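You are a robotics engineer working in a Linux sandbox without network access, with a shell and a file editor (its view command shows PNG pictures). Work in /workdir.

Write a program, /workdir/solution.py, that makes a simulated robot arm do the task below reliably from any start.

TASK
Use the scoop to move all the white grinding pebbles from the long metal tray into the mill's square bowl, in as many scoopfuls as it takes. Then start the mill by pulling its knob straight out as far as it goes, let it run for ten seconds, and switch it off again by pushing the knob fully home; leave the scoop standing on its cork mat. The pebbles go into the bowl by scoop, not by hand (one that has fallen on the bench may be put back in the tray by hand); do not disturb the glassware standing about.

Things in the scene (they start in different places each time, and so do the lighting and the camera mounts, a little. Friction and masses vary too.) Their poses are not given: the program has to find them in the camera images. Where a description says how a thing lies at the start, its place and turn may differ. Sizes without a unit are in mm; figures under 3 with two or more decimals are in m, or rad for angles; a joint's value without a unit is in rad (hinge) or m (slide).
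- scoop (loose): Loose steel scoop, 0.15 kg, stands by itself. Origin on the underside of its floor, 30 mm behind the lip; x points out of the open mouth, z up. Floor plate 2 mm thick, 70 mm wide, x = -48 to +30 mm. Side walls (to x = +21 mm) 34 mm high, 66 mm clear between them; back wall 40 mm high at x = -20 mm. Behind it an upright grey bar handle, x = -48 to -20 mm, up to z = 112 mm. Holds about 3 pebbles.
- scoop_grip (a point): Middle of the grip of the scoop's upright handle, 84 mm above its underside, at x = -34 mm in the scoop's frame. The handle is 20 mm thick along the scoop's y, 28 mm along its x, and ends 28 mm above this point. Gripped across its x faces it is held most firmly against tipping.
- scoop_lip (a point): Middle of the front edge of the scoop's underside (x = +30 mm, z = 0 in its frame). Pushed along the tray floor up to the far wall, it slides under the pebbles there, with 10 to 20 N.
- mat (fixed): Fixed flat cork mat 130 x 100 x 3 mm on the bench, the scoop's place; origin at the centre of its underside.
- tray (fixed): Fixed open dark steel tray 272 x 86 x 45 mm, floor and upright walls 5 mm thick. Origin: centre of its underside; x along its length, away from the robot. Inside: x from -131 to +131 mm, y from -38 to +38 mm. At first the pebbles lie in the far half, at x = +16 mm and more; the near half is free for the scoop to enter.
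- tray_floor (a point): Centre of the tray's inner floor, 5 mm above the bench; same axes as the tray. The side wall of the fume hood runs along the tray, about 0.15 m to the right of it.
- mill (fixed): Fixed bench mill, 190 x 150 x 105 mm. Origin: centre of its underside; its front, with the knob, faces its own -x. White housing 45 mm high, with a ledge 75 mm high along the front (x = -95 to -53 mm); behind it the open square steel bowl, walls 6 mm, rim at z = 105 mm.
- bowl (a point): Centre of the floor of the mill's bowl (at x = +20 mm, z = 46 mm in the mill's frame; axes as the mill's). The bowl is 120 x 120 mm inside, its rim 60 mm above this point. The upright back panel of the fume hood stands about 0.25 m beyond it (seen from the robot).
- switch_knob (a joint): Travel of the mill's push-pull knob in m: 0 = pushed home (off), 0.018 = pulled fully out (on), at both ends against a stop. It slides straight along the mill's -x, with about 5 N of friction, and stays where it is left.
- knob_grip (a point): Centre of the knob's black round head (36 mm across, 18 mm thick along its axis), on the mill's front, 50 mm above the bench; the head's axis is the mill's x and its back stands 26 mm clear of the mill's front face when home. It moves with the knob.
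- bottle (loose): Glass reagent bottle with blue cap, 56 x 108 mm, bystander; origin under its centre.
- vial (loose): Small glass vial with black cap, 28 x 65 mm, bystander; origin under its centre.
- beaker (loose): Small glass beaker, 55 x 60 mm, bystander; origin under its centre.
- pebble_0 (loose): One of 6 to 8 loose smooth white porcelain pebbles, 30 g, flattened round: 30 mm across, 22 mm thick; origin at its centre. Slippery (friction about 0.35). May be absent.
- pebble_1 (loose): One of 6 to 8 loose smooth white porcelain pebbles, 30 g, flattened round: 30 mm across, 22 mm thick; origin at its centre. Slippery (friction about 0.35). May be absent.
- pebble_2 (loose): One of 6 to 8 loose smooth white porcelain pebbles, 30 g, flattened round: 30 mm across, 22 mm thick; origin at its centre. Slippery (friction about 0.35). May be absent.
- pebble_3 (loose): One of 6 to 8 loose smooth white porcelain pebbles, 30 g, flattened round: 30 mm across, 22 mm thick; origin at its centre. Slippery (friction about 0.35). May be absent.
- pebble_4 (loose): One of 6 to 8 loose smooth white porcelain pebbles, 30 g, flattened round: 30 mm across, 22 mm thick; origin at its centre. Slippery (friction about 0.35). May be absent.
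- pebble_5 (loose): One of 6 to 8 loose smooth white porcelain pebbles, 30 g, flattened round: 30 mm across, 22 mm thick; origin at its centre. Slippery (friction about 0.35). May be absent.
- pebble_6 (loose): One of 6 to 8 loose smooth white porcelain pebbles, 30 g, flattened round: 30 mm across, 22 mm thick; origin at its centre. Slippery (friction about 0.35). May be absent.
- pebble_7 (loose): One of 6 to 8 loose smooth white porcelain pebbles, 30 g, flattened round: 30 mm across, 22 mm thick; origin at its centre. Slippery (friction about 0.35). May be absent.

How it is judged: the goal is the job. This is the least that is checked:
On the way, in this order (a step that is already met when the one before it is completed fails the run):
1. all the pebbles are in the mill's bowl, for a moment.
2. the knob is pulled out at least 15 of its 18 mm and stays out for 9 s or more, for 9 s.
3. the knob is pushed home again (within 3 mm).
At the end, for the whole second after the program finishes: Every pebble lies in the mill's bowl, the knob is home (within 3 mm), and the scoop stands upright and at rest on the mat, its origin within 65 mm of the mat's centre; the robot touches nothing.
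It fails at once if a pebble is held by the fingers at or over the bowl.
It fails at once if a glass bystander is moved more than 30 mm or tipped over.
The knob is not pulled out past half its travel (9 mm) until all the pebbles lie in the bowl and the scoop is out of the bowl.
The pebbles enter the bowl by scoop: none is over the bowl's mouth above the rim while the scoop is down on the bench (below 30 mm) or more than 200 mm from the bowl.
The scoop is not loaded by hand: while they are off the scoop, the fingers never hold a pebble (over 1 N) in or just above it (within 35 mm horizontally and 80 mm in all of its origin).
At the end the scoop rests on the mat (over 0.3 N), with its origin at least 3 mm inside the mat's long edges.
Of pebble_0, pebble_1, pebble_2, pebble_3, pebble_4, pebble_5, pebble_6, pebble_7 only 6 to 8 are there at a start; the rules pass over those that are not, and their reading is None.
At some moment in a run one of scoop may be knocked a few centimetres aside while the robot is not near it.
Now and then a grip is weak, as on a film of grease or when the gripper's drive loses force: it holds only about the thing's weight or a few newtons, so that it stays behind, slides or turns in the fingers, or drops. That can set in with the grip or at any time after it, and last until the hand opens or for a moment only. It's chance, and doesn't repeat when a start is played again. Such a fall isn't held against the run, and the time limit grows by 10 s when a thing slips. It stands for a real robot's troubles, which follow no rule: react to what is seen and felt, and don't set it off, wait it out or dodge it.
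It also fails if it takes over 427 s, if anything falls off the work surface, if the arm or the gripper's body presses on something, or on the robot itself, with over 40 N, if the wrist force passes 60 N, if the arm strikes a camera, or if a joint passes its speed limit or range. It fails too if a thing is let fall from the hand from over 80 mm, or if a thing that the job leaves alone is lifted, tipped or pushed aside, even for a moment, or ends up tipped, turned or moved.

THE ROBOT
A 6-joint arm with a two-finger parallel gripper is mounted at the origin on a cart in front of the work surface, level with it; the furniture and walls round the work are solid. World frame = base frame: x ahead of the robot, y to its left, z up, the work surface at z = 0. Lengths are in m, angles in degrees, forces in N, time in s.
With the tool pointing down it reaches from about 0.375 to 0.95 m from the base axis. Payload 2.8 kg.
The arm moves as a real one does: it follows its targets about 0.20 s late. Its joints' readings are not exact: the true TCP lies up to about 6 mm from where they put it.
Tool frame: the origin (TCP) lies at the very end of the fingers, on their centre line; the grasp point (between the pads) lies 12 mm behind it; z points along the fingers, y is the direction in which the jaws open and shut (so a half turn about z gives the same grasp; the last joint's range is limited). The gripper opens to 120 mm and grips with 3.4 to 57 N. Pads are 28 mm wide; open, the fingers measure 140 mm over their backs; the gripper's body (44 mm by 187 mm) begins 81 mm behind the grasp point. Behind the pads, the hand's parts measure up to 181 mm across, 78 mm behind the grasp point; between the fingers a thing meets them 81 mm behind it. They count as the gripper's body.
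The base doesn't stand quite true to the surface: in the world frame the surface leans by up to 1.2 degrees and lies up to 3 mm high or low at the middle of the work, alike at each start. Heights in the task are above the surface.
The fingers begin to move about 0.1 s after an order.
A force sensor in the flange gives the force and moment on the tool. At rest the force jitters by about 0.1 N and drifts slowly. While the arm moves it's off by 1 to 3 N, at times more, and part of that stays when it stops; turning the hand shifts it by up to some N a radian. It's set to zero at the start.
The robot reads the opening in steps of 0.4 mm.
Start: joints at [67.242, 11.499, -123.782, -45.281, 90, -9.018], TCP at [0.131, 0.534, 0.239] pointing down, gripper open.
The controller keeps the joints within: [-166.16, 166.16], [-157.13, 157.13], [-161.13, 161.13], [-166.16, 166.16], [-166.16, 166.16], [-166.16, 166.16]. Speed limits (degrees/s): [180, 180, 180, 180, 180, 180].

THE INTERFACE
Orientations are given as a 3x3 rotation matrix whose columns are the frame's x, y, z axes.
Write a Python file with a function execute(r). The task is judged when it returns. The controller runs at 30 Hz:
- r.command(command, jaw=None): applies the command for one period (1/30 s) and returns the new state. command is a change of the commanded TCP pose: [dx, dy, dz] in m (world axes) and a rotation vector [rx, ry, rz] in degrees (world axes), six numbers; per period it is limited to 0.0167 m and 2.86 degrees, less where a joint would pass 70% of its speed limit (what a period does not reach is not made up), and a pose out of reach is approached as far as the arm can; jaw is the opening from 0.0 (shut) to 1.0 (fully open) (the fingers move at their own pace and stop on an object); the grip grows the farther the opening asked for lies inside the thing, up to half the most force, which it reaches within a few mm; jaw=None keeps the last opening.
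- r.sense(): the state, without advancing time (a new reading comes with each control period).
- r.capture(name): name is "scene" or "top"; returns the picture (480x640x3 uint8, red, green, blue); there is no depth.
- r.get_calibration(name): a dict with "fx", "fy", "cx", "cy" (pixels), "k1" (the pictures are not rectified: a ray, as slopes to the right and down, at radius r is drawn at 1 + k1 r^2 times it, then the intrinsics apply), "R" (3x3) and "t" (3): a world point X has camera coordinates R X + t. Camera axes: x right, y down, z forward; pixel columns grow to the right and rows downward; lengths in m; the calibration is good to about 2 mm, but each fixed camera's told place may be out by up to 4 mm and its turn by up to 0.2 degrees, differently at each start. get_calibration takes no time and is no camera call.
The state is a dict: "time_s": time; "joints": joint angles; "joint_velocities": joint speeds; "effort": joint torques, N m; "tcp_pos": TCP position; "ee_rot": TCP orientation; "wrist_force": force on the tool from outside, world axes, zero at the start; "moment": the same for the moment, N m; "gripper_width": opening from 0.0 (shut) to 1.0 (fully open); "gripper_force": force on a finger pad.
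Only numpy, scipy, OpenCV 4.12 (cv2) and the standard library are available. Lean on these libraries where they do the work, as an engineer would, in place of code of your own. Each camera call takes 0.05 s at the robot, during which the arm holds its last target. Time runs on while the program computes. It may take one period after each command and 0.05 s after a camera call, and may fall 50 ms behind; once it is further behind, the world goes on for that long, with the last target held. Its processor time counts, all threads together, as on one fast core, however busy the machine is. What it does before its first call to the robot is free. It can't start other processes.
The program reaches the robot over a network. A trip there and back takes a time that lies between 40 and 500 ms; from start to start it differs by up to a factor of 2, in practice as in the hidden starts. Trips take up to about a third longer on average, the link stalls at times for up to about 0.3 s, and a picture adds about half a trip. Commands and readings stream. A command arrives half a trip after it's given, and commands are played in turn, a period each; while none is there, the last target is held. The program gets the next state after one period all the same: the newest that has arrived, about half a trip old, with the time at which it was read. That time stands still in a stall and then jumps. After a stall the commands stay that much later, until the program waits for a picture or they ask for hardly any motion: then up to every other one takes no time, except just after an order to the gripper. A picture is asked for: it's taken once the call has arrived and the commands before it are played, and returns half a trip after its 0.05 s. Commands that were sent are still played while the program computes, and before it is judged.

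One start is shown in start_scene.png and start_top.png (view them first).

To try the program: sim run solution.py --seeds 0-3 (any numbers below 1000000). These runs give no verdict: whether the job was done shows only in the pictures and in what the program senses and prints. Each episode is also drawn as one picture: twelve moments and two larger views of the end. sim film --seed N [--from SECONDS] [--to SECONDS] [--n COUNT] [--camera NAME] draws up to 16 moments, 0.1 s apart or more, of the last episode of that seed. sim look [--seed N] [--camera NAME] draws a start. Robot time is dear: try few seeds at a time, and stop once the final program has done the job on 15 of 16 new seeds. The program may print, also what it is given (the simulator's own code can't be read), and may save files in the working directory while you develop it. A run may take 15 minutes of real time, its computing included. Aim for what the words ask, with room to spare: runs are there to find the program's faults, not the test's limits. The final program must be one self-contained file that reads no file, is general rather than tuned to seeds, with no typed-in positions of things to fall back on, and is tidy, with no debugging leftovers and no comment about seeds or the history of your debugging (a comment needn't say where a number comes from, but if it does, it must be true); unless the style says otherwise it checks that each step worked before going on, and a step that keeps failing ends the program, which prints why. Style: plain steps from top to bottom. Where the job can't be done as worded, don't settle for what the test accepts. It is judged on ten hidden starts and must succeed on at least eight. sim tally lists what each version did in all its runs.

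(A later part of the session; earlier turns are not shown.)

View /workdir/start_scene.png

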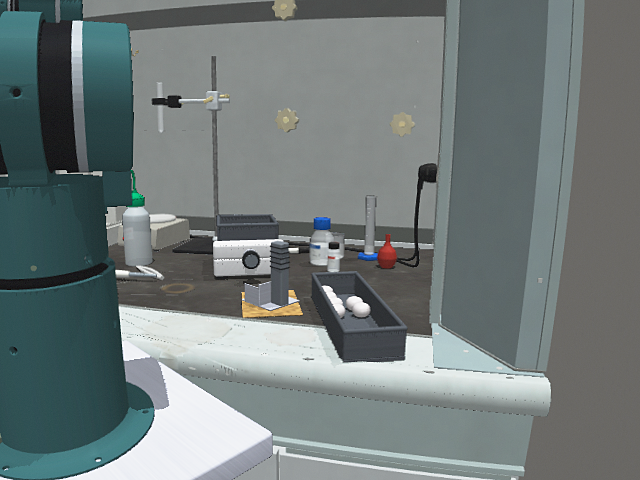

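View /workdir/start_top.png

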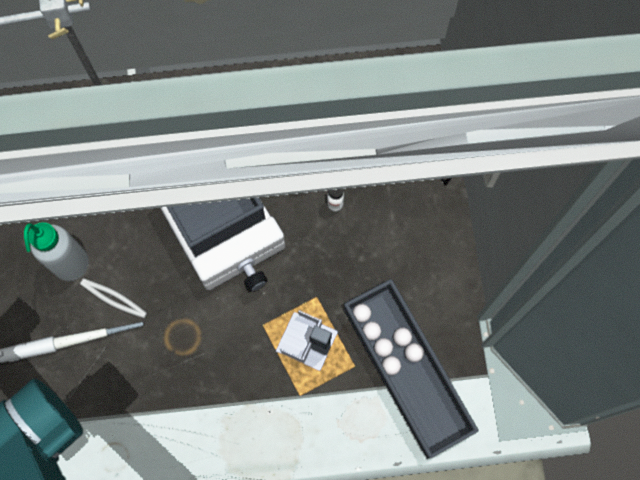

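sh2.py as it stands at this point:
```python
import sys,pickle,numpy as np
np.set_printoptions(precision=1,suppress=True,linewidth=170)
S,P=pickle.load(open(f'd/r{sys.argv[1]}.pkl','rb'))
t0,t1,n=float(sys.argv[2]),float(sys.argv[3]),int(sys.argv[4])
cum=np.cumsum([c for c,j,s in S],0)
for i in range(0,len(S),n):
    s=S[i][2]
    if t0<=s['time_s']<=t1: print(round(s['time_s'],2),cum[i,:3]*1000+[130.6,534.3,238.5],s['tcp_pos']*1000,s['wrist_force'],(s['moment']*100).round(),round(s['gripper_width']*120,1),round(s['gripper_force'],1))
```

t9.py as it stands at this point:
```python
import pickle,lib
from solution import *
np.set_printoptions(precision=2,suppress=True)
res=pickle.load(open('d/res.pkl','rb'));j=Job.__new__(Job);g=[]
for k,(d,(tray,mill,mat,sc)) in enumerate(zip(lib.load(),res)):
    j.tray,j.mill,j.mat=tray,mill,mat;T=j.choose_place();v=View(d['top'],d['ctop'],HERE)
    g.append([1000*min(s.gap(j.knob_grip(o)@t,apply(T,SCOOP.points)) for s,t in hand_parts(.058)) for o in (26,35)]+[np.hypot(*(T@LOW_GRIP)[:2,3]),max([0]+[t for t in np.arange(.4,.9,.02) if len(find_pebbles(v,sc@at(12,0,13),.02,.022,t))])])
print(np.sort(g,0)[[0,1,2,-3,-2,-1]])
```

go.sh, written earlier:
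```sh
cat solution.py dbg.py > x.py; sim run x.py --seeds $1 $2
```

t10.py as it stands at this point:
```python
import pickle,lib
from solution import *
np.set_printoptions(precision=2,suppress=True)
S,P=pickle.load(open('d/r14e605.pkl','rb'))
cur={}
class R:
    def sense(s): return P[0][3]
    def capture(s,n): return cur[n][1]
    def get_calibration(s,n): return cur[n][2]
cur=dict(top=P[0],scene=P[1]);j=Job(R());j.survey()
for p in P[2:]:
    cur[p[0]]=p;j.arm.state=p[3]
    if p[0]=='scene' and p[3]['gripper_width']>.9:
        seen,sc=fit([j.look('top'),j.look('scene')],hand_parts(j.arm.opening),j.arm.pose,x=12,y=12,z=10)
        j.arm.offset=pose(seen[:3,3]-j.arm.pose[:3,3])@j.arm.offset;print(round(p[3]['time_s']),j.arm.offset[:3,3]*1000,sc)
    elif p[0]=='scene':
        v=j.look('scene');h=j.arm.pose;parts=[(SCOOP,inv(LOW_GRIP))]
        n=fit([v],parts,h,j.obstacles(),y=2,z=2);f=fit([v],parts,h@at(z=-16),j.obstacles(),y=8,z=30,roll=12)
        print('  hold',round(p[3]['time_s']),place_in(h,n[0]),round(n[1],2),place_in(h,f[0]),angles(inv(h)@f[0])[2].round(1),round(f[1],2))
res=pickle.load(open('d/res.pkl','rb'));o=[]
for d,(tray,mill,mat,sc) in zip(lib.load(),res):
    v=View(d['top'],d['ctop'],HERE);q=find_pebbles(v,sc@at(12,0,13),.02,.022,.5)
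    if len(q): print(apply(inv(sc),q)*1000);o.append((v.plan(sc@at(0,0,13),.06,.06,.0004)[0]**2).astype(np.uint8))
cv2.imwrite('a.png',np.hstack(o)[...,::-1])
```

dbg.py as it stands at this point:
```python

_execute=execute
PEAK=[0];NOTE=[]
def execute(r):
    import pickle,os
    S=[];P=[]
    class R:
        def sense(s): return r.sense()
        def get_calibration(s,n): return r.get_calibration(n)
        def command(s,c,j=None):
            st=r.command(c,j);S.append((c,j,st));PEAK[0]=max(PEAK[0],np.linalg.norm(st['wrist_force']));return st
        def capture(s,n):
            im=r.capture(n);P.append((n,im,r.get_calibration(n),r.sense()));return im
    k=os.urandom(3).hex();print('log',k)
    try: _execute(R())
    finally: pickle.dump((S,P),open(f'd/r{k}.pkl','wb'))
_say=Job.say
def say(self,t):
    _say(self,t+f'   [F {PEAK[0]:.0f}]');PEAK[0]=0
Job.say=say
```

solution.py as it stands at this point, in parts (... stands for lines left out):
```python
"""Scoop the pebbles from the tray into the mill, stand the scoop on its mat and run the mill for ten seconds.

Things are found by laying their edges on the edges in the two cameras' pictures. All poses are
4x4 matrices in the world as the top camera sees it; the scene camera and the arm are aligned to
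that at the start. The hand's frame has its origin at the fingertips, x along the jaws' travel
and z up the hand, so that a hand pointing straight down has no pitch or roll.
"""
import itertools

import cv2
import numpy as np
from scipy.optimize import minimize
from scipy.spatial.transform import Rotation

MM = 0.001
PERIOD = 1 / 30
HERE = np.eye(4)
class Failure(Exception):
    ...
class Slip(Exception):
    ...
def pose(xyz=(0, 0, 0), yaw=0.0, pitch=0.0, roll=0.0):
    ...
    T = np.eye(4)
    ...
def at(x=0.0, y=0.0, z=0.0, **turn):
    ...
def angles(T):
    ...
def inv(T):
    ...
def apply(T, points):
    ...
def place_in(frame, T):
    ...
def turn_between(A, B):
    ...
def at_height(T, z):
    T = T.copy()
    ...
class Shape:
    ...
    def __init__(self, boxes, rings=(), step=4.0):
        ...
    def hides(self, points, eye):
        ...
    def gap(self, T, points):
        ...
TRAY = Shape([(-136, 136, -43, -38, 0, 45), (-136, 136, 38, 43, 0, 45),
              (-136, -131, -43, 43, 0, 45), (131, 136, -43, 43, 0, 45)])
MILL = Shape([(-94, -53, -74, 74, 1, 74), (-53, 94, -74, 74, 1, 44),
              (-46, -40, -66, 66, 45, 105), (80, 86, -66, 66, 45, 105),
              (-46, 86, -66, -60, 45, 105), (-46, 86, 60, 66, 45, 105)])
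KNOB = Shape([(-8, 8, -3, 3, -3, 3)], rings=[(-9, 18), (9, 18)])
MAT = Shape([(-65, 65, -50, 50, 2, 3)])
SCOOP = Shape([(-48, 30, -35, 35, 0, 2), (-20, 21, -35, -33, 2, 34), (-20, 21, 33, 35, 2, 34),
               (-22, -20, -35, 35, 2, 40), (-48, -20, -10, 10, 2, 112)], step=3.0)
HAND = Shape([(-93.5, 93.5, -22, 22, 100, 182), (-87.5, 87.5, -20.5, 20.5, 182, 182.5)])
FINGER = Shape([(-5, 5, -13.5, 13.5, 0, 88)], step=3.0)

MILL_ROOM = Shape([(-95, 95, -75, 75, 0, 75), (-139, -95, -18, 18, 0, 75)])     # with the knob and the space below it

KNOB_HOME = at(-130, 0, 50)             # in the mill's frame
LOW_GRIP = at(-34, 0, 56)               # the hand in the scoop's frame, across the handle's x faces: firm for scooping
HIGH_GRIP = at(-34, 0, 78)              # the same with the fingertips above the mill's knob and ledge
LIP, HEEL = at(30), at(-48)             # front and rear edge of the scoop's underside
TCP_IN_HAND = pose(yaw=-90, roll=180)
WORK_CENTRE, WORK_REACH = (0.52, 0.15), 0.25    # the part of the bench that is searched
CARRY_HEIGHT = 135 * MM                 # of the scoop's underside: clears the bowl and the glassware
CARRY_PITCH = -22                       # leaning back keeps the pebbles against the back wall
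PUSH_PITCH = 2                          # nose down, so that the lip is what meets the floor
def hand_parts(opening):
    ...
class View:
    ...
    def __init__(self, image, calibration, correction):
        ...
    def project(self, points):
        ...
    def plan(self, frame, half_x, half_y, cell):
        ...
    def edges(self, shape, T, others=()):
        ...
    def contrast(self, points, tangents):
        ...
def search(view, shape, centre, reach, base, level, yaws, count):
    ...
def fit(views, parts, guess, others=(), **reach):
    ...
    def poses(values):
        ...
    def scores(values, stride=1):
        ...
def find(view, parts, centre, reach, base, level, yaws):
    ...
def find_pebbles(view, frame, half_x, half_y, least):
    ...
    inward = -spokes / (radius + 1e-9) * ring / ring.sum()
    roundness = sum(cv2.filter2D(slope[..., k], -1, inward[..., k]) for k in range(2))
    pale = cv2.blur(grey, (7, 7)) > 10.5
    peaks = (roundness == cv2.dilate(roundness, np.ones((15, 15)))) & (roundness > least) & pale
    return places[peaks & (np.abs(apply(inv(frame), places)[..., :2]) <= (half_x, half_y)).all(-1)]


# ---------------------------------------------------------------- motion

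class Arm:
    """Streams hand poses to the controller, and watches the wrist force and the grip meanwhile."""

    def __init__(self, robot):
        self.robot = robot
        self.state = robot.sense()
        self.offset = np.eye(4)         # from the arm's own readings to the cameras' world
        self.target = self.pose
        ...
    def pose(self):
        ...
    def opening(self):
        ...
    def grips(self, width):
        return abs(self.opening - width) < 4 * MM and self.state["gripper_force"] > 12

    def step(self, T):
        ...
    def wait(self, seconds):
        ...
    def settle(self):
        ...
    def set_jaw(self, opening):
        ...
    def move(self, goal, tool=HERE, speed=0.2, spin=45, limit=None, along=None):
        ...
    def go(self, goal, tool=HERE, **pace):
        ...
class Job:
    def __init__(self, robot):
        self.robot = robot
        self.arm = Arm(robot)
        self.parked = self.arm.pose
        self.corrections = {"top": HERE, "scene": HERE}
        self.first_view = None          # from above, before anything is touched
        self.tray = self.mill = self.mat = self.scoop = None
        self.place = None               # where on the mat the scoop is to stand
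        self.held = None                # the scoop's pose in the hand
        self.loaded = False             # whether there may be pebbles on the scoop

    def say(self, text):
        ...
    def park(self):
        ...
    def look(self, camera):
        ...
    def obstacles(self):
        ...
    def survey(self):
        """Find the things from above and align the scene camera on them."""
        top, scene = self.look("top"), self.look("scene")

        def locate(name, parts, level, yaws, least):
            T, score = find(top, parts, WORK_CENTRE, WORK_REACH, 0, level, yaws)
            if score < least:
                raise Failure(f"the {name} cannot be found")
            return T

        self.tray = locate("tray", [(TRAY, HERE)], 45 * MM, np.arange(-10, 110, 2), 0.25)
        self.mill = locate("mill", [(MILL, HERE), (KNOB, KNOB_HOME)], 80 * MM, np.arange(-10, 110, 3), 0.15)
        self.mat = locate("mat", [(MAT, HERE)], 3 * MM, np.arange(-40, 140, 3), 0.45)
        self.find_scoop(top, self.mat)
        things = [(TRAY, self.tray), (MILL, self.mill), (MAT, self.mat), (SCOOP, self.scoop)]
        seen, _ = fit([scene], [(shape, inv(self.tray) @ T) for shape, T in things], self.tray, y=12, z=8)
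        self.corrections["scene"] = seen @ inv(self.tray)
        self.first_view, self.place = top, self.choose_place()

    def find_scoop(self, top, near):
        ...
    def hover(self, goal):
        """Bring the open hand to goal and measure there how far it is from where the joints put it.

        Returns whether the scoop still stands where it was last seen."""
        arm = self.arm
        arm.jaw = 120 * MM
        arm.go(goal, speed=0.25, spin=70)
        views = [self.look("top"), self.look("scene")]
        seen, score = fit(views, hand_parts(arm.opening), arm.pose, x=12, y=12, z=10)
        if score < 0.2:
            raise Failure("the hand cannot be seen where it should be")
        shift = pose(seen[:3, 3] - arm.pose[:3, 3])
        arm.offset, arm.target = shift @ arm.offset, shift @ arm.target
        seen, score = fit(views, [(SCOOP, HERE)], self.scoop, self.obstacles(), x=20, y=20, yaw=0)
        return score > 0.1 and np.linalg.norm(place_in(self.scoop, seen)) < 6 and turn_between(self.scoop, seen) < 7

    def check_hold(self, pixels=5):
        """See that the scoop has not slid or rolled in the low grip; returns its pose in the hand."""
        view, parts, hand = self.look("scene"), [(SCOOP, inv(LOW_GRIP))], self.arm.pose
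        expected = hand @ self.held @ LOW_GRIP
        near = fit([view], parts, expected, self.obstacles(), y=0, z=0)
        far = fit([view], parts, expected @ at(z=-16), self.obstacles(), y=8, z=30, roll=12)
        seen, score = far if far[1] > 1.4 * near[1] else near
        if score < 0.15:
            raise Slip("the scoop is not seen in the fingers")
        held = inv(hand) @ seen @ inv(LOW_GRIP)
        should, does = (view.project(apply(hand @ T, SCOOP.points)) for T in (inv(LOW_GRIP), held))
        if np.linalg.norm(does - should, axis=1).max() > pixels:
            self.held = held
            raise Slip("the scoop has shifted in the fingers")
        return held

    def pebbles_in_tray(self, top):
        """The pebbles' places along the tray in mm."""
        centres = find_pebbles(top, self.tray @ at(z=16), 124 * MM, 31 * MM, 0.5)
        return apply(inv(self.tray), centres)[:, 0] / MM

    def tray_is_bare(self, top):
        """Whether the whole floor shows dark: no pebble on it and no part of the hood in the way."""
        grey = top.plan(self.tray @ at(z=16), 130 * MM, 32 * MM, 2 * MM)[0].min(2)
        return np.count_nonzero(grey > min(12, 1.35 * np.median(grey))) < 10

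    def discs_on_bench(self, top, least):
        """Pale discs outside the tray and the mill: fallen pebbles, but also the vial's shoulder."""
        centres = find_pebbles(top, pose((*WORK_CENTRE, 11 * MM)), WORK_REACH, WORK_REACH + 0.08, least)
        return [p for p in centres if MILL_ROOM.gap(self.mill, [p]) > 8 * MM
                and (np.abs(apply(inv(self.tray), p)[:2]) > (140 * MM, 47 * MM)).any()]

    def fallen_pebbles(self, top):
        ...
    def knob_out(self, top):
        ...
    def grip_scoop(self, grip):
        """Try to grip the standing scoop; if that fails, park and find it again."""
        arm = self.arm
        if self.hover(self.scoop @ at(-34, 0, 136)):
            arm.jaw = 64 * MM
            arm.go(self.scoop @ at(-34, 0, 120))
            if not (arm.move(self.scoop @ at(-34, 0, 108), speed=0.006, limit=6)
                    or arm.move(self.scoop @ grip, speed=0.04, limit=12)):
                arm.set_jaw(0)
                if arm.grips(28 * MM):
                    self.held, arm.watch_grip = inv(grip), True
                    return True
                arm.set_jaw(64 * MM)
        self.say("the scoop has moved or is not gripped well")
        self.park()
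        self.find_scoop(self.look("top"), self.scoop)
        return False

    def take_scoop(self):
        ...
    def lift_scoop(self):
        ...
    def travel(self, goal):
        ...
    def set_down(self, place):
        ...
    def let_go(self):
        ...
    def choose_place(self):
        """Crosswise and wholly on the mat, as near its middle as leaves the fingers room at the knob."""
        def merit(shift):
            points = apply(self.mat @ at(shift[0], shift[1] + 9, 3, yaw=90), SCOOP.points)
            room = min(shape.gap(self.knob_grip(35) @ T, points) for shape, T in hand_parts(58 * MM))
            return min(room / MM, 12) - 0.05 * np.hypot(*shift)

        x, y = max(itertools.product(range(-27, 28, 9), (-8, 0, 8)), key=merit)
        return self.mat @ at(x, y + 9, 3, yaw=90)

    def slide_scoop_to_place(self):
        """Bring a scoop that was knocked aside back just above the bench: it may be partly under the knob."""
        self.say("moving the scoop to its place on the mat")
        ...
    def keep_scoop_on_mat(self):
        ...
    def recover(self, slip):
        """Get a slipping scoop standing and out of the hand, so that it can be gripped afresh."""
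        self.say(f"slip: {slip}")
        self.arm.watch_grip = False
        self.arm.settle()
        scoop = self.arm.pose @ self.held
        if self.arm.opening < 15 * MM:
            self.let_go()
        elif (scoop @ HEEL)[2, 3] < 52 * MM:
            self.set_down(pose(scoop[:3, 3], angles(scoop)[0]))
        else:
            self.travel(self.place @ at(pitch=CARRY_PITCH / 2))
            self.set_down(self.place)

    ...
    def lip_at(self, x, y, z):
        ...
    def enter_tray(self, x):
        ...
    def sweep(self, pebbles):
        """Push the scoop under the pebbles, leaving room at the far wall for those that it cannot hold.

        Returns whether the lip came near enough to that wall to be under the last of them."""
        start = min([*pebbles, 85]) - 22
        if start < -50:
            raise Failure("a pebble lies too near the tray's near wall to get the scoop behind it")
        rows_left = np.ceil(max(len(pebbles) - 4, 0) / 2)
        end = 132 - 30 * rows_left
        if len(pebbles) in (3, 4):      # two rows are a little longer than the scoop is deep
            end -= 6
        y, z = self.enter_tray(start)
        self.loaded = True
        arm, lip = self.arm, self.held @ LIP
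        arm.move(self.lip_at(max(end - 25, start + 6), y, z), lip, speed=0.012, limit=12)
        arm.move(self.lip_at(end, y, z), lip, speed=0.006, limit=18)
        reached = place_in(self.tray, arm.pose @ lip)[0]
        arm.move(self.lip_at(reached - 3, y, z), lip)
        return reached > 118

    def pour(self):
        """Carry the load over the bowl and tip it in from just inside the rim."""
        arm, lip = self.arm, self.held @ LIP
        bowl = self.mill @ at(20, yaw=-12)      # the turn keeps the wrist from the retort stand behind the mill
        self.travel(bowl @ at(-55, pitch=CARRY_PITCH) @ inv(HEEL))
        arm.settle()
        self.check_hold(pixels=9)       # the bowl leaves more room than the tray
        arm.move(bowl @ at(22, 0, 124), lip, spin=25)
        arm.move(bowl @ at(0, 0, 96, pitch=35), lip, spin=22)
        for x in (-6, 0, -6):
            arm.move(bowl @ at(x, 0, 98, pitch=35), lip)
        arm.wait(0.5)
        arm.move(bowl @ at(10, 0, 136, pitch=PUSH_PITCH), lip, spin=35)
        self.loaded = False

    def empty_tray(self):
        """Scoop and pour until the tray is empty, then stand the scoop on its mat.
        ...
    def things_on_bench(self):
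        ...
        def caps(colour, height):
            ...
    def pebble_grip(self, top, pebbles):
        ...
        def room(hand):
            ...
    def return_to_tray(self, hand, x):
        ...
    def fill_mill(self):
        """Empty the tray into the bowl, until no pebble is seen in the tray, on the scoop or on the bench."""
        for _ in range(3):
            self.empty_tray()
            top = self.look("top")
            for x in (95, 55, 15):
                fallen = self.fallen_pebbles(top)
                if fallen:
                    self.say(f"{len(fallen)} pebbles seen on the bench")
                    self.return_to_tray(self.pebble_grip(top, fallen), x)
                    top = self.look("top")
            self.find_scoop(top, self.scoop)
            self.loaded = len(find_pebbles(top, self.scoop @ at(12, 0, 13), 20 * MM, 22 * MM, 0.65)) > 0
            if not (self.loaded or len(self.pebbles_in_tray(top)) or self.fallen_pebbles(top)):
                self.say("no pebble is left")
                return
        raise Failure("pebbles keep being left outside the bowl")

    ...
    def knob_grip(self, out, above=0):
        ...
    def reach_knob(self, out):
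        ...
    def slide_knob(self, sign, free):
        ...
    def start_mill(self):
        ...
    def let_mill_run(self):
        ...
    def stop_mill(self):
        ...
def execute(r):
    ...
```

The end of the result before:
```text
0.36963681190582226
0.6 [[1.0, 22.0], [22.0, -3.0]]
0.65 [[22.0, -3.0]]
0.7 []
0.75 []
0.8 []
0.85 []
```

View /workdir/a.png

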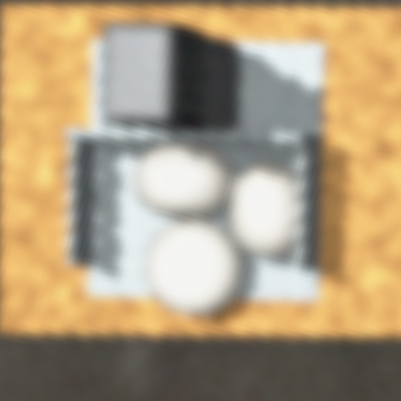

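```bash
cd /workdir; cat > t12.py <<'E'
import pickle,lib
from solution import *
def warm(v,first,tray,T):
    c=find_pebbles(first,tray@at(z=16),.124,.031,.5)
    ref=np.median([np.median(first.plan(pose(p),.009,.009,.002)[0]@[1,0,-1]) for p in c])
    pl=v.plan(T@at(6,0,8),.02,.024,.002)[0]
    w=pl@[1,0,-1]-ref;m=pl.min(2)>10.5
    return round(float(ref),2),np.percentile(w[m],[10,50,90]).round(2) if m.any() else 0,[int(np.count_nonzero(m&(w>-t))*4) for t in (.1,.15,.2,.25)]
res=pickle.load(open('d/res.pkl','rb'))
for d,(tray,mill,mat,sc) in zip(lib.load(),res):
    v=View(d['top'],d['ctop'],HERE);print(*warm(v,v,tray,sc))
S,P=pickle.load(open('d/r2b7820.pkl','rb'));f=View(P[0][1],P[0][2],HERE)
tray,_=find(f,[(TRAY,HERE)],WORK_CENTRE,.25,0,.045,np.arange(-10,110,2))
for p in P:
  if p[0]=='top' and p[3]['tcp_pos'][1]>.5 and p[3]['time_s']>200:
    v=View(p[1],p[2],HERE);T,s=find(v,[(SCOOP,HERE)],np.array([.39,.145]),.09,.003,.003,np.arange(0,360,5));print(round(p[3]['time_s']),*warm(v,f,tray,T))
E
python3 t12.py
```

```text
0.17 [-0.61 -0.45 -0.42] [0, 0, 0, 0]
0.39 [-0.63 -0.59 -0.55] [4, 12, 16, 24]
0.15 [-0.29 -0.26 -0.23] [36, 64, 100, 656]
0.19 [-0.43 -0.41 -0.39] [0, 0, 0, 0]
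-0.03 [-0.51 -0.33 -0.3 ] [20, 36, 68, 96]
-0.06 [-0.08 -0.05 -0.03] [1932, 2036, 2036, 2036]
0.06 [-0.07  0.01  0.03] [1908, 1924, 1956, 1976]
0.12 [-0.48 -0.43 -0.39] [0, 0, 16, 76]
0.1 [-0.45 -0.39 -0.36] [0, 0, 0, 44]
-0.15 [-0.04 -0.02  0.02] [2052, 2076, 2076, 2076]
0.1 [-0.7  -0.66 -0.46] [0, 0, 0, 40]
0.17 [-0.51 -0.43 -0.4 ] [0, 0, 0, 0]
0.1 [-0.56 -0.4  -0.34] [4, 28, 60, 92]
0.07 [-0.48 -0.3  -0.23] [0, 12, 104, 336]
0.01 [-0.42 -0.32 -0.3 ] [0, 4, 32, 68]
0.1 [-0.19 -0.01  0.  ] [1676, 1752, 1896, 2032]
0.16 [-0.71 -0.67 -0.54] [20, 32, 48, 60]
0.13 [-0.33 -0.3  -0.27] [4, 28, 72, 152]
0.47 [-0.36 -0.32 -0.29] [96, 100, 100, 100]
0.06 [-0.38 -0.32 -0.3 ] [0, 0, 0, 0]
0.12 [-0.66 -0.61 -0.37] [0, 0, 0, 0]
0.22 [-0.69 -0.66 -0.61] [0, 0, 0, 0]
0.09 [-0.37 -0.15 -0.11] [68, 1064, 1176, 1252]
0.59 [-0.85 -0.82 -0.61] [0, 0, 0, 0]
0.07 [-0.14 -0.    0.02] [1820, 1868, 1888, 1896]
-0.02 [-0.66 -0.59 -0.52] [0, 0, 0, 0]
0.35 [-0.63 -0.56 -0.44] [0, 0, 0, 0]
0.13 [-0.73 -0.69 -0.58] [0, 16, 40, 60]
-0.1 [-0.66 -0.32 -0.28] [0, 0, 0, 40]
0.32 [-0.7  -0.66 -0.52] [0, 0, 0, 0]
0.06 [-0.55 -0.38 -0.33] [0, 0, 0, 0]
0.12 [-0.27 -0.22 -0.19] [16, 56, 348, 1612]
0.02 [-0.6  -0.51 -0.44] [0, 0, 0, 0]
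0.03 [-0.73 -0.62 -0.57] [0, 0, 0, 0]
0.41 [-0.84 -0.8  -0.54] [0, 0, 0, 0]
0.19 [-0.23 -0.2  -0.12] [56, 396, 888, 2068]
0.17 [-0.68 -0.44 -0.42] [0, 0, 0, 12]
0.14 [-0.74 -0.69 -0.63] [0, 0, 0, 0]
0.01 [-0.33 -0.3  -0.21] [16, 52, 136, 304]
-0.04 [-0.49 -0.27 -0.24] [0, 20, 60, 300]
228 0.1 [-0.48 -0.4  -0.37] [0, 0, 0, 0]
228 0.1 [-0.49 -0.4  -0.37] [0, 0, 0, 0]
303 0.1 [-0.42  0.01  0.26] [1512, 1544, 1576, 1608]
304 0.1 [-0.41  0.01  0.26] [1512, 1548, 1576, 1612]
353 0.1 [-0.49 -0.39 -0.37] [0, 0, 0, 0]
354 0.1 [-0.49 -0.4  -0.37] [0, 0, 0, 0]
355 0.1 [-0.49 -0.4  -0.37] [0, 0, 0, 0]
395 0.1 [-0.49 -0.4  -0.37] [0, 0, 0, 0]
396 0.1 [-0.49 -0.4  -0.37] [0, 0, 0, 0]
396 0.1 [-0.49 -0.39 -0.37] [0, 0, 0, 0]
```

```bash
cd /workdir; python3 - <<'E'
s=open('solution.py').read()
def rep(a,b):
    global s
    assert s.count(a)==1,a
    s=s.replace(a,b)
rep('''

# ---------------------------------------------------------------- motion
''','''

def warmth(view, centres):
    """How much redder than blue the picture is about the given points, leaving out what is burnt out."""
    tones = np.reshape([view.plan(pose(p), 10 * MM, 10 * MM, MM)[0] for p in centres], (-1, 3))
    tones = tones[tones.max(1) < 15.7]
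    return np.median(tones[:, 0] - tones[:, 2]) if len(tones) else -np.inf


# ---------------------------------------------------------------- motion
''')
rep('''    def discs_on_bench(''','''    def pebble_on_scoop(self, top):
        """Lit patches of the scoop's floor can look round too, but steel is bluer than porcelain."""
        porcelain = warmth(self.first_view, self.pebbles_in_tray(self.first_view))
        discs = find_pebbles(top, self.scoop @ at(12, 0, 13), 20 * MM, 24 * MM, 0.55)
        return any(warmth(top, [p]) > porcelain - 0.2 for p in discs)

    def discs_on_bench(''')
rep('''        """The pebbles' places along the tray in mm."""
        centres = find_pebbles(top, self.tray @ at(z=16), 124 * MM, 31 * MM, 0.5)
        return apply(inv(self.tray), centres)[:, 0] / MM
''','''        return find_pebbles(top, self.tray @ at(z=16), 124 * MM, 31 * MM, 0.5)
''')
rep("start = min([*pebbles, 85]) - 22","start = apply(inv(self.tray), pebbles)[:, 0].min(initial=85 * MM) / MM - 22")
rep("self.loaded = len(find_pebbles(top, self.scoop @ at(12, 0, 13), 20 * MM, 22 * MM, 0.65)) > 0","self.loaded = self.pebble_on_scoop(top)")
open('solution.py','w').write(s)
E
cat > t12.py <<'E'
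import pickle,lib
from solution import *
j=Job.__new__(Job)
def rep(v):
    p=warmth(j.first_view,j.pebbles_in_tray(j.first_view))
    return j.pebble_on_scoop(v),[round(float(warmth(v,[q])-p),2) for q in find_pebbles(v,j.scoop@at(12,0,13),.02,.024,.45)]
res=pickle.load(open('d/res.pkl','rb'));o=[]
for d,(j.tray,mill,mat,j.scoop) in zip(lib.load(),res):
    j.first_view=v=View(d['top'],d['ctop'],HERE);o.append(rep(v))
print(sum(a for a,b in o),sorted(sum((b for a,b in o),[]))[-8:])
S,P=pickle.load(open('d/r2b7820.pkl','rb'));j.first_view=f=View(P[0][1],P[0][2],HERE)
j.tray,_=find(f,[(TRAY,HERE)],WORK_CENTRE,.25,0,.045,np.arange(-10,110,2))
for p in P:
  if p[0]=='top' and p[3]['tcp_pos'][1]>.5 and 300<p[3]['time_s']<356:
    v=View(p[1],p[2],HERE);j.scoop,s=find(v,[(SCOOP,HERE)],np.array([.39,.145]),.09,.003,.003,np.arange(0,360,5));print(round(p[3]['time_s']),rep(v))
E
python3 t12.py; python3 -m pyflakes solution.py 2>/dev/null; awk 'length>120' solution.py; time sh go.sh 100-105
```

```text
0 [-0.31, -0.3, -0.25, -0.24, -0.21, -0.15, -0.08, -0.01]
303 (True, [0.06, -0.01])
304 (True, [0.06, -0.01])
353 (False, [-0.39])
354 (False, [-0.4])
355 (False, [-0.39])
seed 100: ran (205.94 s, 6.48 s of it while the program computed)
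  peaks (forces smoothed over 0.04 s; joint_speed as a share of its limit): {'wrist_N': 25.82, 'joint_speed': 0.33}
  printed:
    log d43a35
      0.0 s  6 pebbles seen in the tray   [F 0]
     70.1 s  4 pebbles seen in the tray   [F 18]
    115.4 s  0 pebbles seen in the tray   [F 20]
    132.9 s  no pebble is left   [F 19]
    132.9 s  moving the scoop to its place on the mat   [F 0]
    183.4 s  the mill is on   [F 25]
    202.5 s  the mill is off   [F 22]
    202.5 s  done   [F 0]
seed 101: ran (206.82 s, 6.72 s of it while the program computed)
  peaks (forces smoothed over 0.04 s; joint_speed as a share of its limit): {'wrist_N': 24.8, 'joint_speed': 0.32}
  printed:
    log f5cc2d
      0.0 s  8 pebbles seen in the tray   [F 0]
     20.9 s  slip: the scoop has shifted in the fingers   [F 5]
     35.1 s  8 pebbles seen in the tray   [F 5]
     98.0 s  4 pebbles seen in the tray   [F 17]
    142.0 s  0 pebbles seen in the tray   [F 19]
    159.9 s  no pebble is left   [F 21]
    183.3 s  the mill is on   [F 22]
    202.9 s  the mill is off   [F 25]
    202.9 s  done   [F 0]
seed 102: ran (242.78 s, 6.76 s of it while the program computed)
  peaks (forces smoothed over 0.04 s; joint_speed as a share of its limit): {'wrist_N': 24.71, 'joint_speed': 0.33}
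  printed:
    log cc5187
      0.0 s  6 pebbles seen in the tray   [F 0]
     66.5 s  3 pebbles seen in the tray   [F 20]
    108.6 s  1 pebbles seen in the tray   [F 25]
    152.7 s  0 pebbles seen in the tray   [F 15]
    169.9 s  no pebble is left   [F 20]
    169.9 s  moving the scoop to its place on the mat   [F 0]
    220.8 s  the mill is on   [F 24]
    239.3 s  the mill is off   [F 23]
    239.3 s  done   [F 0]
seed 103: stopped at 123.44 s: the force at the wrist passed 60 N (123.44 s, 3.52 s of it while the program computed)
  peaks (forces smoothed over 0.04 s; joint_speed as a share of its limit): {'wrist_N': 60.75, 'joint_speed': 0.31}
  printed:
    log 4ed0ef
      0.0 s  7 pebbles seen in the tray   [F 0]
     29.2 s  the scoop met the tray's rim   [F 11]
     34.9 s  the scoop met the tray's rim   [F 12]
     75.9 s  4 pebbles seen in the tray   [F 16]
    118.5 s  0 pebbles seen in the tray   [F 25]
seed 104: ran (199.68 s, 6.4 s of it while the program computed)
  peaks (forces smoothed over 0.04 s; joint_speed as a share of its limit): {'wrist_N': 26.93, 'joint_speed': 0.33}
  printed:
    log 17c2a1
      0.0 s  7 pebbles seen in the tray   [F 0]
     64.9 s  4 pebbles seen in the tray   [F 14]
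    108.2 s  0 pebbles seen in the tray   [F 13]
    125.5 s  no pebble is left   [F 17]
    125.5 s  moving the scoop to its place on the mat   [F 0]
    178.1 s  the mill is on   [F 27]
    196.5 s  the mill is off   [F 16]
    196.5 s  done   [F 0]
seed 105: ran (200.97 s, 6.62 s of it while the program computed)
  peaks (forces smoothed over 0.04 s; joint_speed as a share of its limit): {'wrist_N': 24.98, 'joint_speed': 0.33}
  printed:
    log 742c5a
      0.0 s  6 pebbles seen in the tray   [F 0]
     66.5 s  4 pebbles seen in the tray   [F 27]
    110.4 s  0 pebbles seen in the tray   [F 22]
    127.9 s  no pebble is left   [F 15]
    127.9 s  moving the scoop to its place on the mat   [F 0]
    178.8 s  the mill is on   [F 24]
    197.7 s  the mill is off   [F 21]
    197.7 s  done   [F 0]
seed 100 drawn, picture: /workdir/pics/film_68_100.png
seed 101 drawn, picture: /workdir/pics/film_68_101.png
seed 102 drawn, picture: /workdir/pics/film_68_102.png
seed 103 drawn, picture: /workdir/pics/film_68_103.png
seed 104 drawn, picture: /workdir/pics/film_68_104.png
seed 105 drawn, picture: /workdir/pics/film_68_105.png
6 run

real	6m12.943s
user	0m0.034s
sys	0m0.000s
```

```bash
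cd /workdir; python3 sh2.py 4ed0ef 117 124 6; python3 sh2.py f5cc2d 16 28 12; sed -i "s/^S,P=pickle.load(open('d\/r14e605.pkl','rb'))/import sys;S,P=pickle.load(open(f'd\/r{sys.argv[1]}.pkl','rb'))/; /^res=/,\$d" t10.py; sed -i 's/y=2,z=2/y=0,z=0/' t10.py; python3 t10.py 4ed0ef; python3 t10.py f5cc2d | head -4; sim film --seed 103 --from 112 --to 123.5 --n 12
```

View /workdir/pics/film_68_103.png

```text
117.18 [495.2 332.9 174.3] [495.5 333.3 173.8] [-2.4  0.1 -0.9] [ 45. -42.  -9.] 28.0 28.5
117.38 [492.5 330.1 177.3] [495.6 333.3 173.8] [-2.  -0.8 -0.6] [ 43. -41.  -8.] 28.0 28.5
117.59 [488.4 325.9 181.3] [495.2 332.6 174.3] [-1.6 -0.4 -1. ] [ 44. -44.  -6.] 28.0 28.5
117.78 [484.6 321.9 184.3] [492.9 330.1 177.2] [-2.5 -0.6 -0.4] [ 38. -35.  -8.] 28.0 28.5
117.99 [481.2 318.4 186.2] [488.9 325.9 181.6] [-1.9  0.1 -0.5] [ 29. -27.  -5.] 28.0 28.5
118.19 [479.  316.1 187. ] [485.2 322.  184.8] [-1.8 -0.4 -1.2] [ 20. -18.  -6.] 28.0 28.5
118.39 [478.5 315.5 187.1] [482.  318.5 186.9] [-2.  -0.4  0.5] [ 6. -3. -9.] 28.0 28.5
118.93 [478.4 315.5 187.1] [478.9 315.6 188.3] [-1.9 -0.4 -1.4] [ 0.  6. -6.] 28.0 28.5
119.13 [477.  313.4 187.1] [478.8 315.6 188.2] [-2.3 -0.5 -1. ] [-2.  7. -7.] 28.0 28.5
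119.33 [471.9 305.6 186.8] [478.6 315.5 188.1] [-1.7 -0.3 -0.6] [-2.  4. -5.] 28.0 28.5
119.54 [465.2 295.4 186.5] [475.8 312.5 185.4] [-2.7 -0.2 -1.2] [-1.  8. -8.] 28.0 28.5
119.73 [458.5 284.7 186.3] [470.8 306.1 185.3] [-2.5 -0.3  0.1] [-1.  8. -8.] 28.0 28.5
119.94 [451.8 273.6 186. ] [464.2 295.7 185.2] [-1.5  0.1 -1.3] [ 1.  4. -7.] 28.0 28.5
120.12 [445.1 262.1 185.7] [458.2 286.  185.1] [-0.7 -1.2 -0.9] [-5.  3. -4.] 28.0 28.5
120.33 [438.5 250.3 185.4] [451.5 275.  184.9] [-2.1 -0.4 -0.8] [ 0.  3. -6.] 28.0 28.5
120.53 [432.1 238.1 185.1] [444.6 263.1 184.8] [-1.4 -0.2 -1. ] [-2.  5. -5.] 28.0 28.5
120.73 [426.  225.7 184.8] [438.2 251.3 184.7] [-2.3 -0.4 -1.7] [-2.  6. -4.] 28.0 28.5
120.93 [420.1 212.9 184.5] [431.9 239.2 184.5] [-0.3 -0.6 -1.2] [-1.  3. -3.] 28.0 28.5
121.13 [414.5 200.  184.2] [425.8 226.7 184.4] [-0.2 -0.6 -1. ] [-2.  0. -3.] 28.0 28.5
121.34 [410.4 189.8 184. ] [419.8 213.4 184.3] [-0.3 -1.6 -1.7] [-3.  1. -4.] 28.0 28.5
121.53 [409.3 186.9 183.9] [414.9 201.7 184.1] [-0.7 -0.1 -0.7] [-3.  0. -2.] 28.0 28.5
121.74 [409.2 186.9 183.9] [410.7 191.4 184. ] [ 0.2 -0.2 -1.2] [-2. -2. -0.] 28.0 28.5
121.93 [409.2 186.9 179.5] [409.5 188.1 184. ] [-0.8 -0.2 -1.5] [-2.  2. -2.] 28.0 28.5
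122.13 [409.2 186.9 163.8] [409.4 187.3 183.9] [-0.5 -0.9 -1.4] [-2.  1. -2.] 28.0 28.5
122.33 [409.2 186.9 143.8] [411.1 187.5 183.1] [ 0.4 -0.3 -0.4] [-1. -2. -1.] 28.0 28.5
122.53 [409.2 186.9 123.7] [409.9 187.3 167.4] [ 0.1 -0.7 -1. ] [-1.  1. -1.] 28.0 28.5
122.74 [409.2 186.9 103.7] [410.1 187.3 146.6] [-0.3 -0.3  0.1] [-2. -2. -3.] 28.0 28.5
122.93 [409.2 186.9  85.4] [410.4 187.4 127.4] [-0.3 -0.8 -0.2] [-3. -4. -2.] 28.0 28.5
123.12 [409.2 186.9  77.4] [415.4 188.7 112.6] [-5.  -3.2 21.2] [-23.  99.   6.] 28.0 28.5
123.33 [409.2 186.9  76.9] [414.3 182.6  93.6] [-30.1 -23.1  58.7] [-391.  626.   42.] 28.0 52.0
16.03 [440.3  84.1  68.4] [440.4  84.1  87.6] [ 2.5 -0.3  0.8] [1. 1. 4.] 63.9 0.0
16.42 [440.3  84.1  56.8] [439.6  84.   72.4] [ 2.9 -0.2  0.6] [2. 5. 4.] 63.9 0.0
16.83 [440.3  84.1  56.4] [437.7  84.1  57.9] [ 2.9 -0.3  0.1] [1. 7. 5.] 63.9 0.0
17.23 [440.3  84.1  56.4] [440.1  84.1  56.5] [ 2.  -0.1  0.9] [-0.  1.  3.] 63.9 0.0
17.62 [440.3  84.1  56.4] [440.3  84.1  56.4] [ 2.3 -0.2  1.7] [-1.  1.  3.] 63.9 0.0
18.02 [440.3  84.1  56.4] [440.3  84.   56.4] [ 2.7 -0.6  1.3] [-6.  0.  4.] 28.0 28.5
18.41 [440.3  84.1  56.4] [440.3  83.9  56.4] [ 2.3 -0.6  1.7] [-15.   3.   4.] 28.0 14.4
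18.82 [440.3  84.1  56.4] [440.3  83.9  56.4] [ 2.3 -0.6  1.7] [-16.   3.   4.] 28.0 14.4
19.22 [440.3  84.1  61.9] [440.3  83.9  56.4] [ 2.3 -0.7  1.6] [-14.   2.   4.] 28.0 14.4
19.62 [440.3  84.1  81.3] [440.1  84.   57. ] [ 2.2  0.1 -1.2] [-4.  6.  4.] 28.0 14.4
20.02 [440.3  84.1  91.3] [443.   84.1  76.6] [ 3.8 -0.7 -1.3] [-2.  6.  4.] 28.0 14.4
20.43 [440.3  84.1  91.4] [440.7  84.2  90.4] [ 2.8 -0.4 -1.2] [2. 6. 2.] 28.0 14.4
20.83 [440.3  84.1  91.4] [440.2  84.2  91.3] [ 2.8 -0.1 -0.8] [0. 2. 5.] 28.0 14.4
21.86 [440.3  84.1  91.4] [440.3  84.2  91.4] [ 2.7 -0.3 -1. ] [-0.  4.  3.] 28.0 14.4
22.26 [440.3  84.1  91.4] [440.3  84.2  91.4] [ 2.8 -0.3 -0.9] [-0.  4.  3.] 28.0 14.4
22.66 [440.3  84.1  91.4] [440.3  84.2  91.4] [ 2.8 -0.2 -0.7] [0. 3. 4.] 28.0 14.4
23.05 [440.3  84.1  91.4] [440.3  84.2  91.4] [ 2.9 -0.1 -0.8] [-0.  2.  4.] 28.0 14.4
23.46 [441.1  84.1  93.2] [440.3  84.2  91.4] [ 3.  -0.4 -0.8] [-0.  3.  4.] 28.0 14.4
23.85 [442.4  84.   96.4] [437.9  84.2  91.5] [ 2.4 -1.2 -0.2] [ 1. -4. -0.] 28.0 14.4
24.26 [443.1  83.9  98. ] [441.4  83.5  95.4] [ 2.6 -0.3 -0.6] [1. 7. 5.] 28.0 14.4
24.64 [443.1  83.9  98. ] [442.9  83.7  97.9] [ 2.5 -0.6 -1. ] [-3.  5.  3.] 28.0 14.4
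25.05 [443.1  83.9  97.7] [443.   83.8  98. ] [ 2.2 -0.5 -1.2] [-4.  6.  4.] 28.0 14.4
25.46 [443.1  83.9  95.7] [443.   83.9  98. ] [ 2.3 -0.5 -1.1] [-4.  5.  2.] 28.0 14.4
25.86 [443.1  83.9  93.7] [443.7  83.8  97.7] [ 2.5 -0.9  1.6] [-9. 19.  4.] 28.0 14.4
26.26 [443.1  83.9  91.7] [443.6  83.8  94.4] [ 2.4 -1.1  1.7] [-5.  4.  0.] 28.0 14.4
26.65 [443.1  83.9  89.7] [443.8  83.8  92.5] [ 3.2 -0.3  2. ] [-13.   5.   5.] 28.0 14.4
27.06 [443.1  83.9  87.7] [443.9  83.8  90.5] [ 3.1 -0.8  2.1] [-22.   4.   5.] 28.0 14.4
27.43 [443.1  83.9  85.7] [444.   83.8  88.8] [ 2.9 -1.3  1.7] [-25.   5.   3.] 28.0 14.4
27.86 [443.1  83.9  84. ] [443.1  83.9  86.2] [ 3.3 -1.6  1.8] [-22.   4.   3.] 28.0 14.4
9 [0.67 8.62 5.23] 0.35474361630157
  hold 20 [0.   0.89 1.47] 0.4 [0.   2.4  1.57] -2.2 0.42
  hold 25 [-0.    4.04  0.87] 0.25 [-0.   -3.58  2.24] -0.7 0.31
  hold 31 [0.   4.2  1.41] 0.25 [ 0.   -3.93  2.59] 0.5 0.31
  hold 37 [0.   4.29 0.82] 0.19 [ 0.   -3.49  2.71] -0.3 0.32
  hold 62 [ 0.   -3.42  1.  ] 0.41 [ 0.   -3.61  0.83] 0.4 0.42
  hold 68 [ 0.   -0.76  4.83] 0.3 [ 0.   -1.64  4.59] 1.2 0.31
  hold 81 [ 0.   -2.54  1.74] 0.33 [-0.   -2.45  2.18] 0.5 0.34
  hold 106 [ 0.   -2.98  0.77] 0.47 [ 0.   -2.7   0.79] -0.2 0.4
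  hold 111 [-0.   -0.76  4.42] 0.3 [ 0.   -1.25  4.7 ] 0.8 0.32
10 [2.69 2.17 2.76] 0.5248395230374668
  hold 21 [0.   2.85 1.92] 0.0 [  0.     2.83 -34.84] -1.7 0.41
41 [2.91 2.12 2.64] 0.5209723554746624
  hold 53 [-0.    1.09  2.04] 0.36 [0.   1.32 2.02] -0.4 0.37
picture: /workdir/pics/part_3_103.png
```

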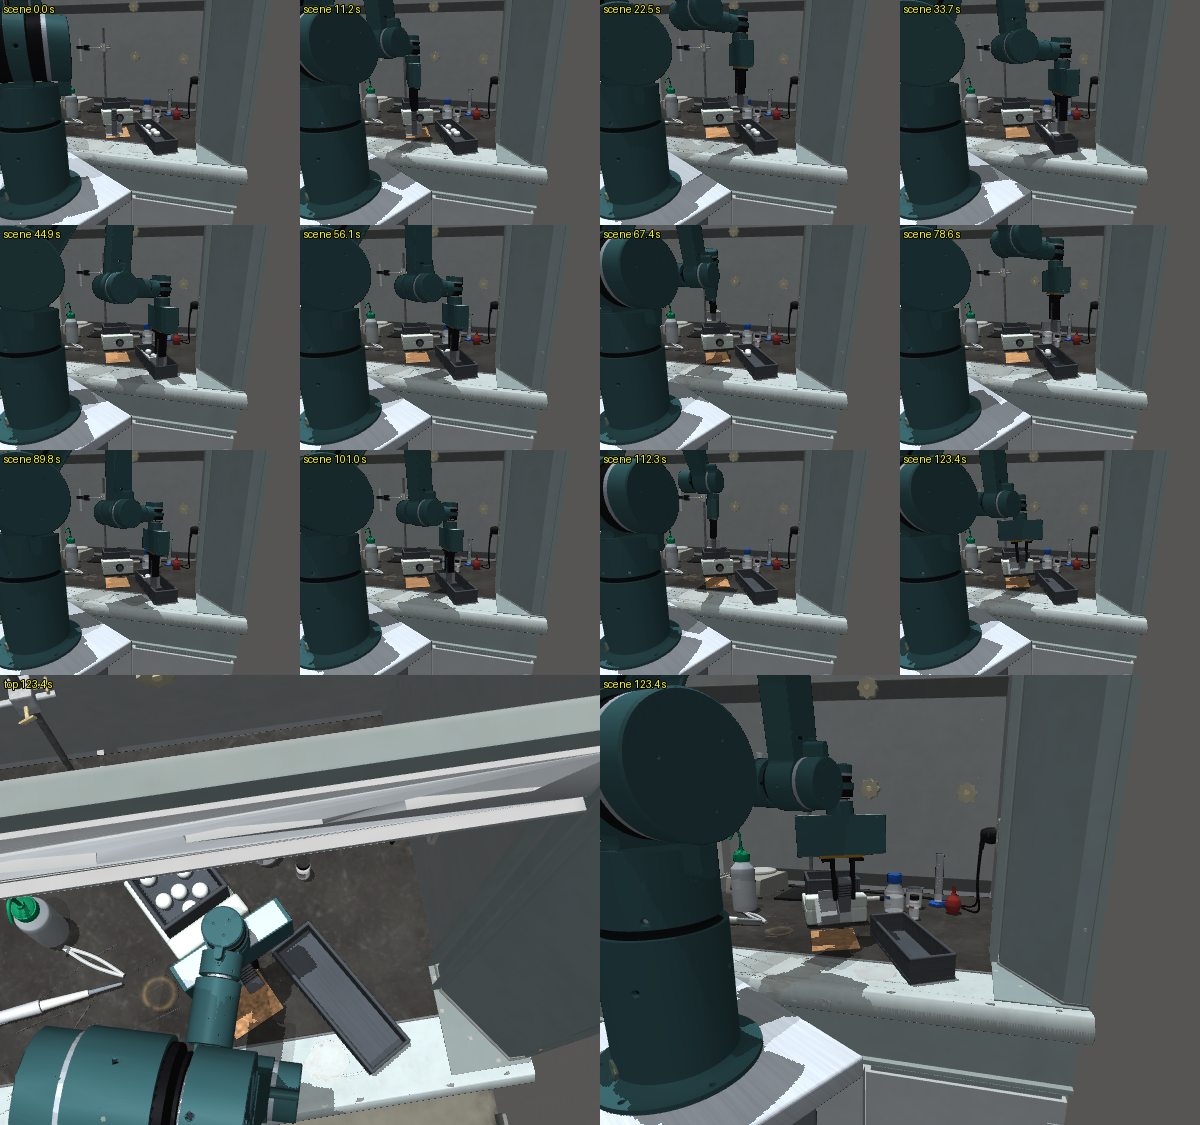

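```bash
cd /workdir; python3 - <<'E'
s=open('solution.py').read()
def rep(a,b):
    global s
    assert s.count(a)==1,a
    s=s.replace(a,b)
def between(a,b,new):
    global s
    i=s.index(a);j=s.index(b,i);s=s[:i]+new+s[j:]
between("            room = min(shape.gap(self.knob_grip(35)","        x, y = max(",'''            return min(KNOB_ROOM.gap(self.mill, points) / MM, 40) - 0.1 * np.hypot(*shift)

''')
rep("\nKNOB_HOME =","KNOB_ROOM = Shape([(-144, -95, -42, 42, 0, 120)])      # taken by the open fingers about the knob at home\n\nKNOB_HOME =")
rep('step=3.0)\n\nMILL_ROOM','step=3.0)\nMILL_ROOM')
rep('''        """Bring the open hand to goal and measure there how far it is from where the joints put it.
''','''        """Bring the open hand to goal's place and measure there how far it is from where the joints put it.
''')
rep('''        arm.go(goal, speed=0.25, spin=70)
''','''        ahead = goal[:2, 3] - self.scene_eye[:2]
        broadside = np.degrees(np.arctan2(ahead[1], ahead[0])) + 90     # to the scene camera
        arm.go(pose(goal[:3, 3], broadside), speed=0.25, spin=70)
''')
rep("        self.first_view, self.place = top, self.choose_place()","        self.first_view, self.scene_eye, self.place = top, scene.eye, self.choose_place()")
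rep("        self.tray = self.mill = self.mat = self.scoop = None\n","        self.scene_eye = None           # the scene camera's place\n        self.tray = self.mill = self.mat = self.scoop = None\n")
rep('''            arm.jaw = 64 * MM
            arm.go(self.scoop @ at(-34, 0, 120))''','''            arm.jaw = 64 * MM
            arm.move(self.scoop @ at(-34, 0, 136), spin=70)
            arm.go(self.scoop @ at(-34, 0, 120))''')
rep("self.obstacles(), y=0, z=0)","self.obstacles(), y=4, z=2)")
rep('''self.state["gripper_force"] > 12''','''self.state["gripper_force"] > 20''')
rep('''        scoop = self.arm.pose @ self.held
        if self.arm.opening < 15 * MM:
            self.let_go()
        elif (scoop''','''        if self.arm.opening < 15 * MM:
            self.let_go()
            return
        with contextlib.suppress(Slip):
            self.check_hold()           # notes where a shifted scoop now hangs
        scoop = self.arm.pose @ self.held
        if (scoop''')
rep("import itertools","import contextlib\nimport itertools")
rep('''        arm.move(bowl @ at(22, 0, 124)''','''        arm.watch_grip = False          # from here on, breaking off would spill the load
        arm.move(bowl @ at(22, 0, 124)''')
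rep('''lip, spin=35)
        self.loaded = False
''','''lip, spin=35)
        self.loaded, arm.watch_grip = False, True
        arm.settle()
        self.check_hold(pixels=9)
''')
open('solution.py','w').write(s)
E
cat > t9.py <<'E'
import pickle,lib
from solution import *
np.set_printoptions(precision=3,suppress=True)
res=[r[:3] for r in pickle.load(open('d/res.pkl','rb'))];j=Job.__new__(Job);g=[]
for k in ('4ed0ef','d43a35','f5cc2d','cc5187','17c2a1','742c5a'):
    S,P=pickle.load(open(f'd/r{k}.pkl','rb'))
    class R:
        def sense(s): return P[0][3]
        def capture(s,n): return [p for p in P if p[0]==n][0][1]
        def get_calibration(s,n): return [p for p in P if p[0]==n][0][2]
    q=Job(R());q.survey();res.append((q.tray,q.mill,q.mat))
for tray,mill,mat in res:
    j.tray,j.mill,j.mat=tray,mill,mat;T=j.choose_place();p=apply(T,SCOOP.points)
    g.append([1000*KNOB_ROOM.gap(mill,p),1000*TRAY.gap(tray,p),np.hypot(*(T@LOW_GRIP)[:2,3]),*place_in(mat,T)[:2]])
print(np.sort(g,0)[[0,1,2,3,20,-2,-1]]);print(np.array(g[40:]))
E
python3 t9.py
```

```text
[[ 21.985  37.917   0.408 -27.      1.   ]
 [ 24.728  42.74    0.41  -27.      1.   ]
 [ 30.637  44.385   0.412 -27.      9.   ]
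 [ 33.132  44.834   0.413 -27.      9.   ]
 [ 42.317  68.972   0.43  -18.      9.   ]
 [ 56.754 186.823   0.467   0.     17.   ]
 [ 74.045 206.939   0.473   0.     17.   ]]
[[ 37.832  46.667   0.422 -27.      9.   ]
 [ 36.704 186.823   0.408 -27.     17.   ]
 [ 56.754  37.917   0.467   0.      9.   ]
 [ 40.889  89.28    0.432  -9.      9.   ]
 [ 54.127  49.177   0.439   0.      9.   ]
 [ 42.495  48.017   0.439 -27.      9.   ]]
```

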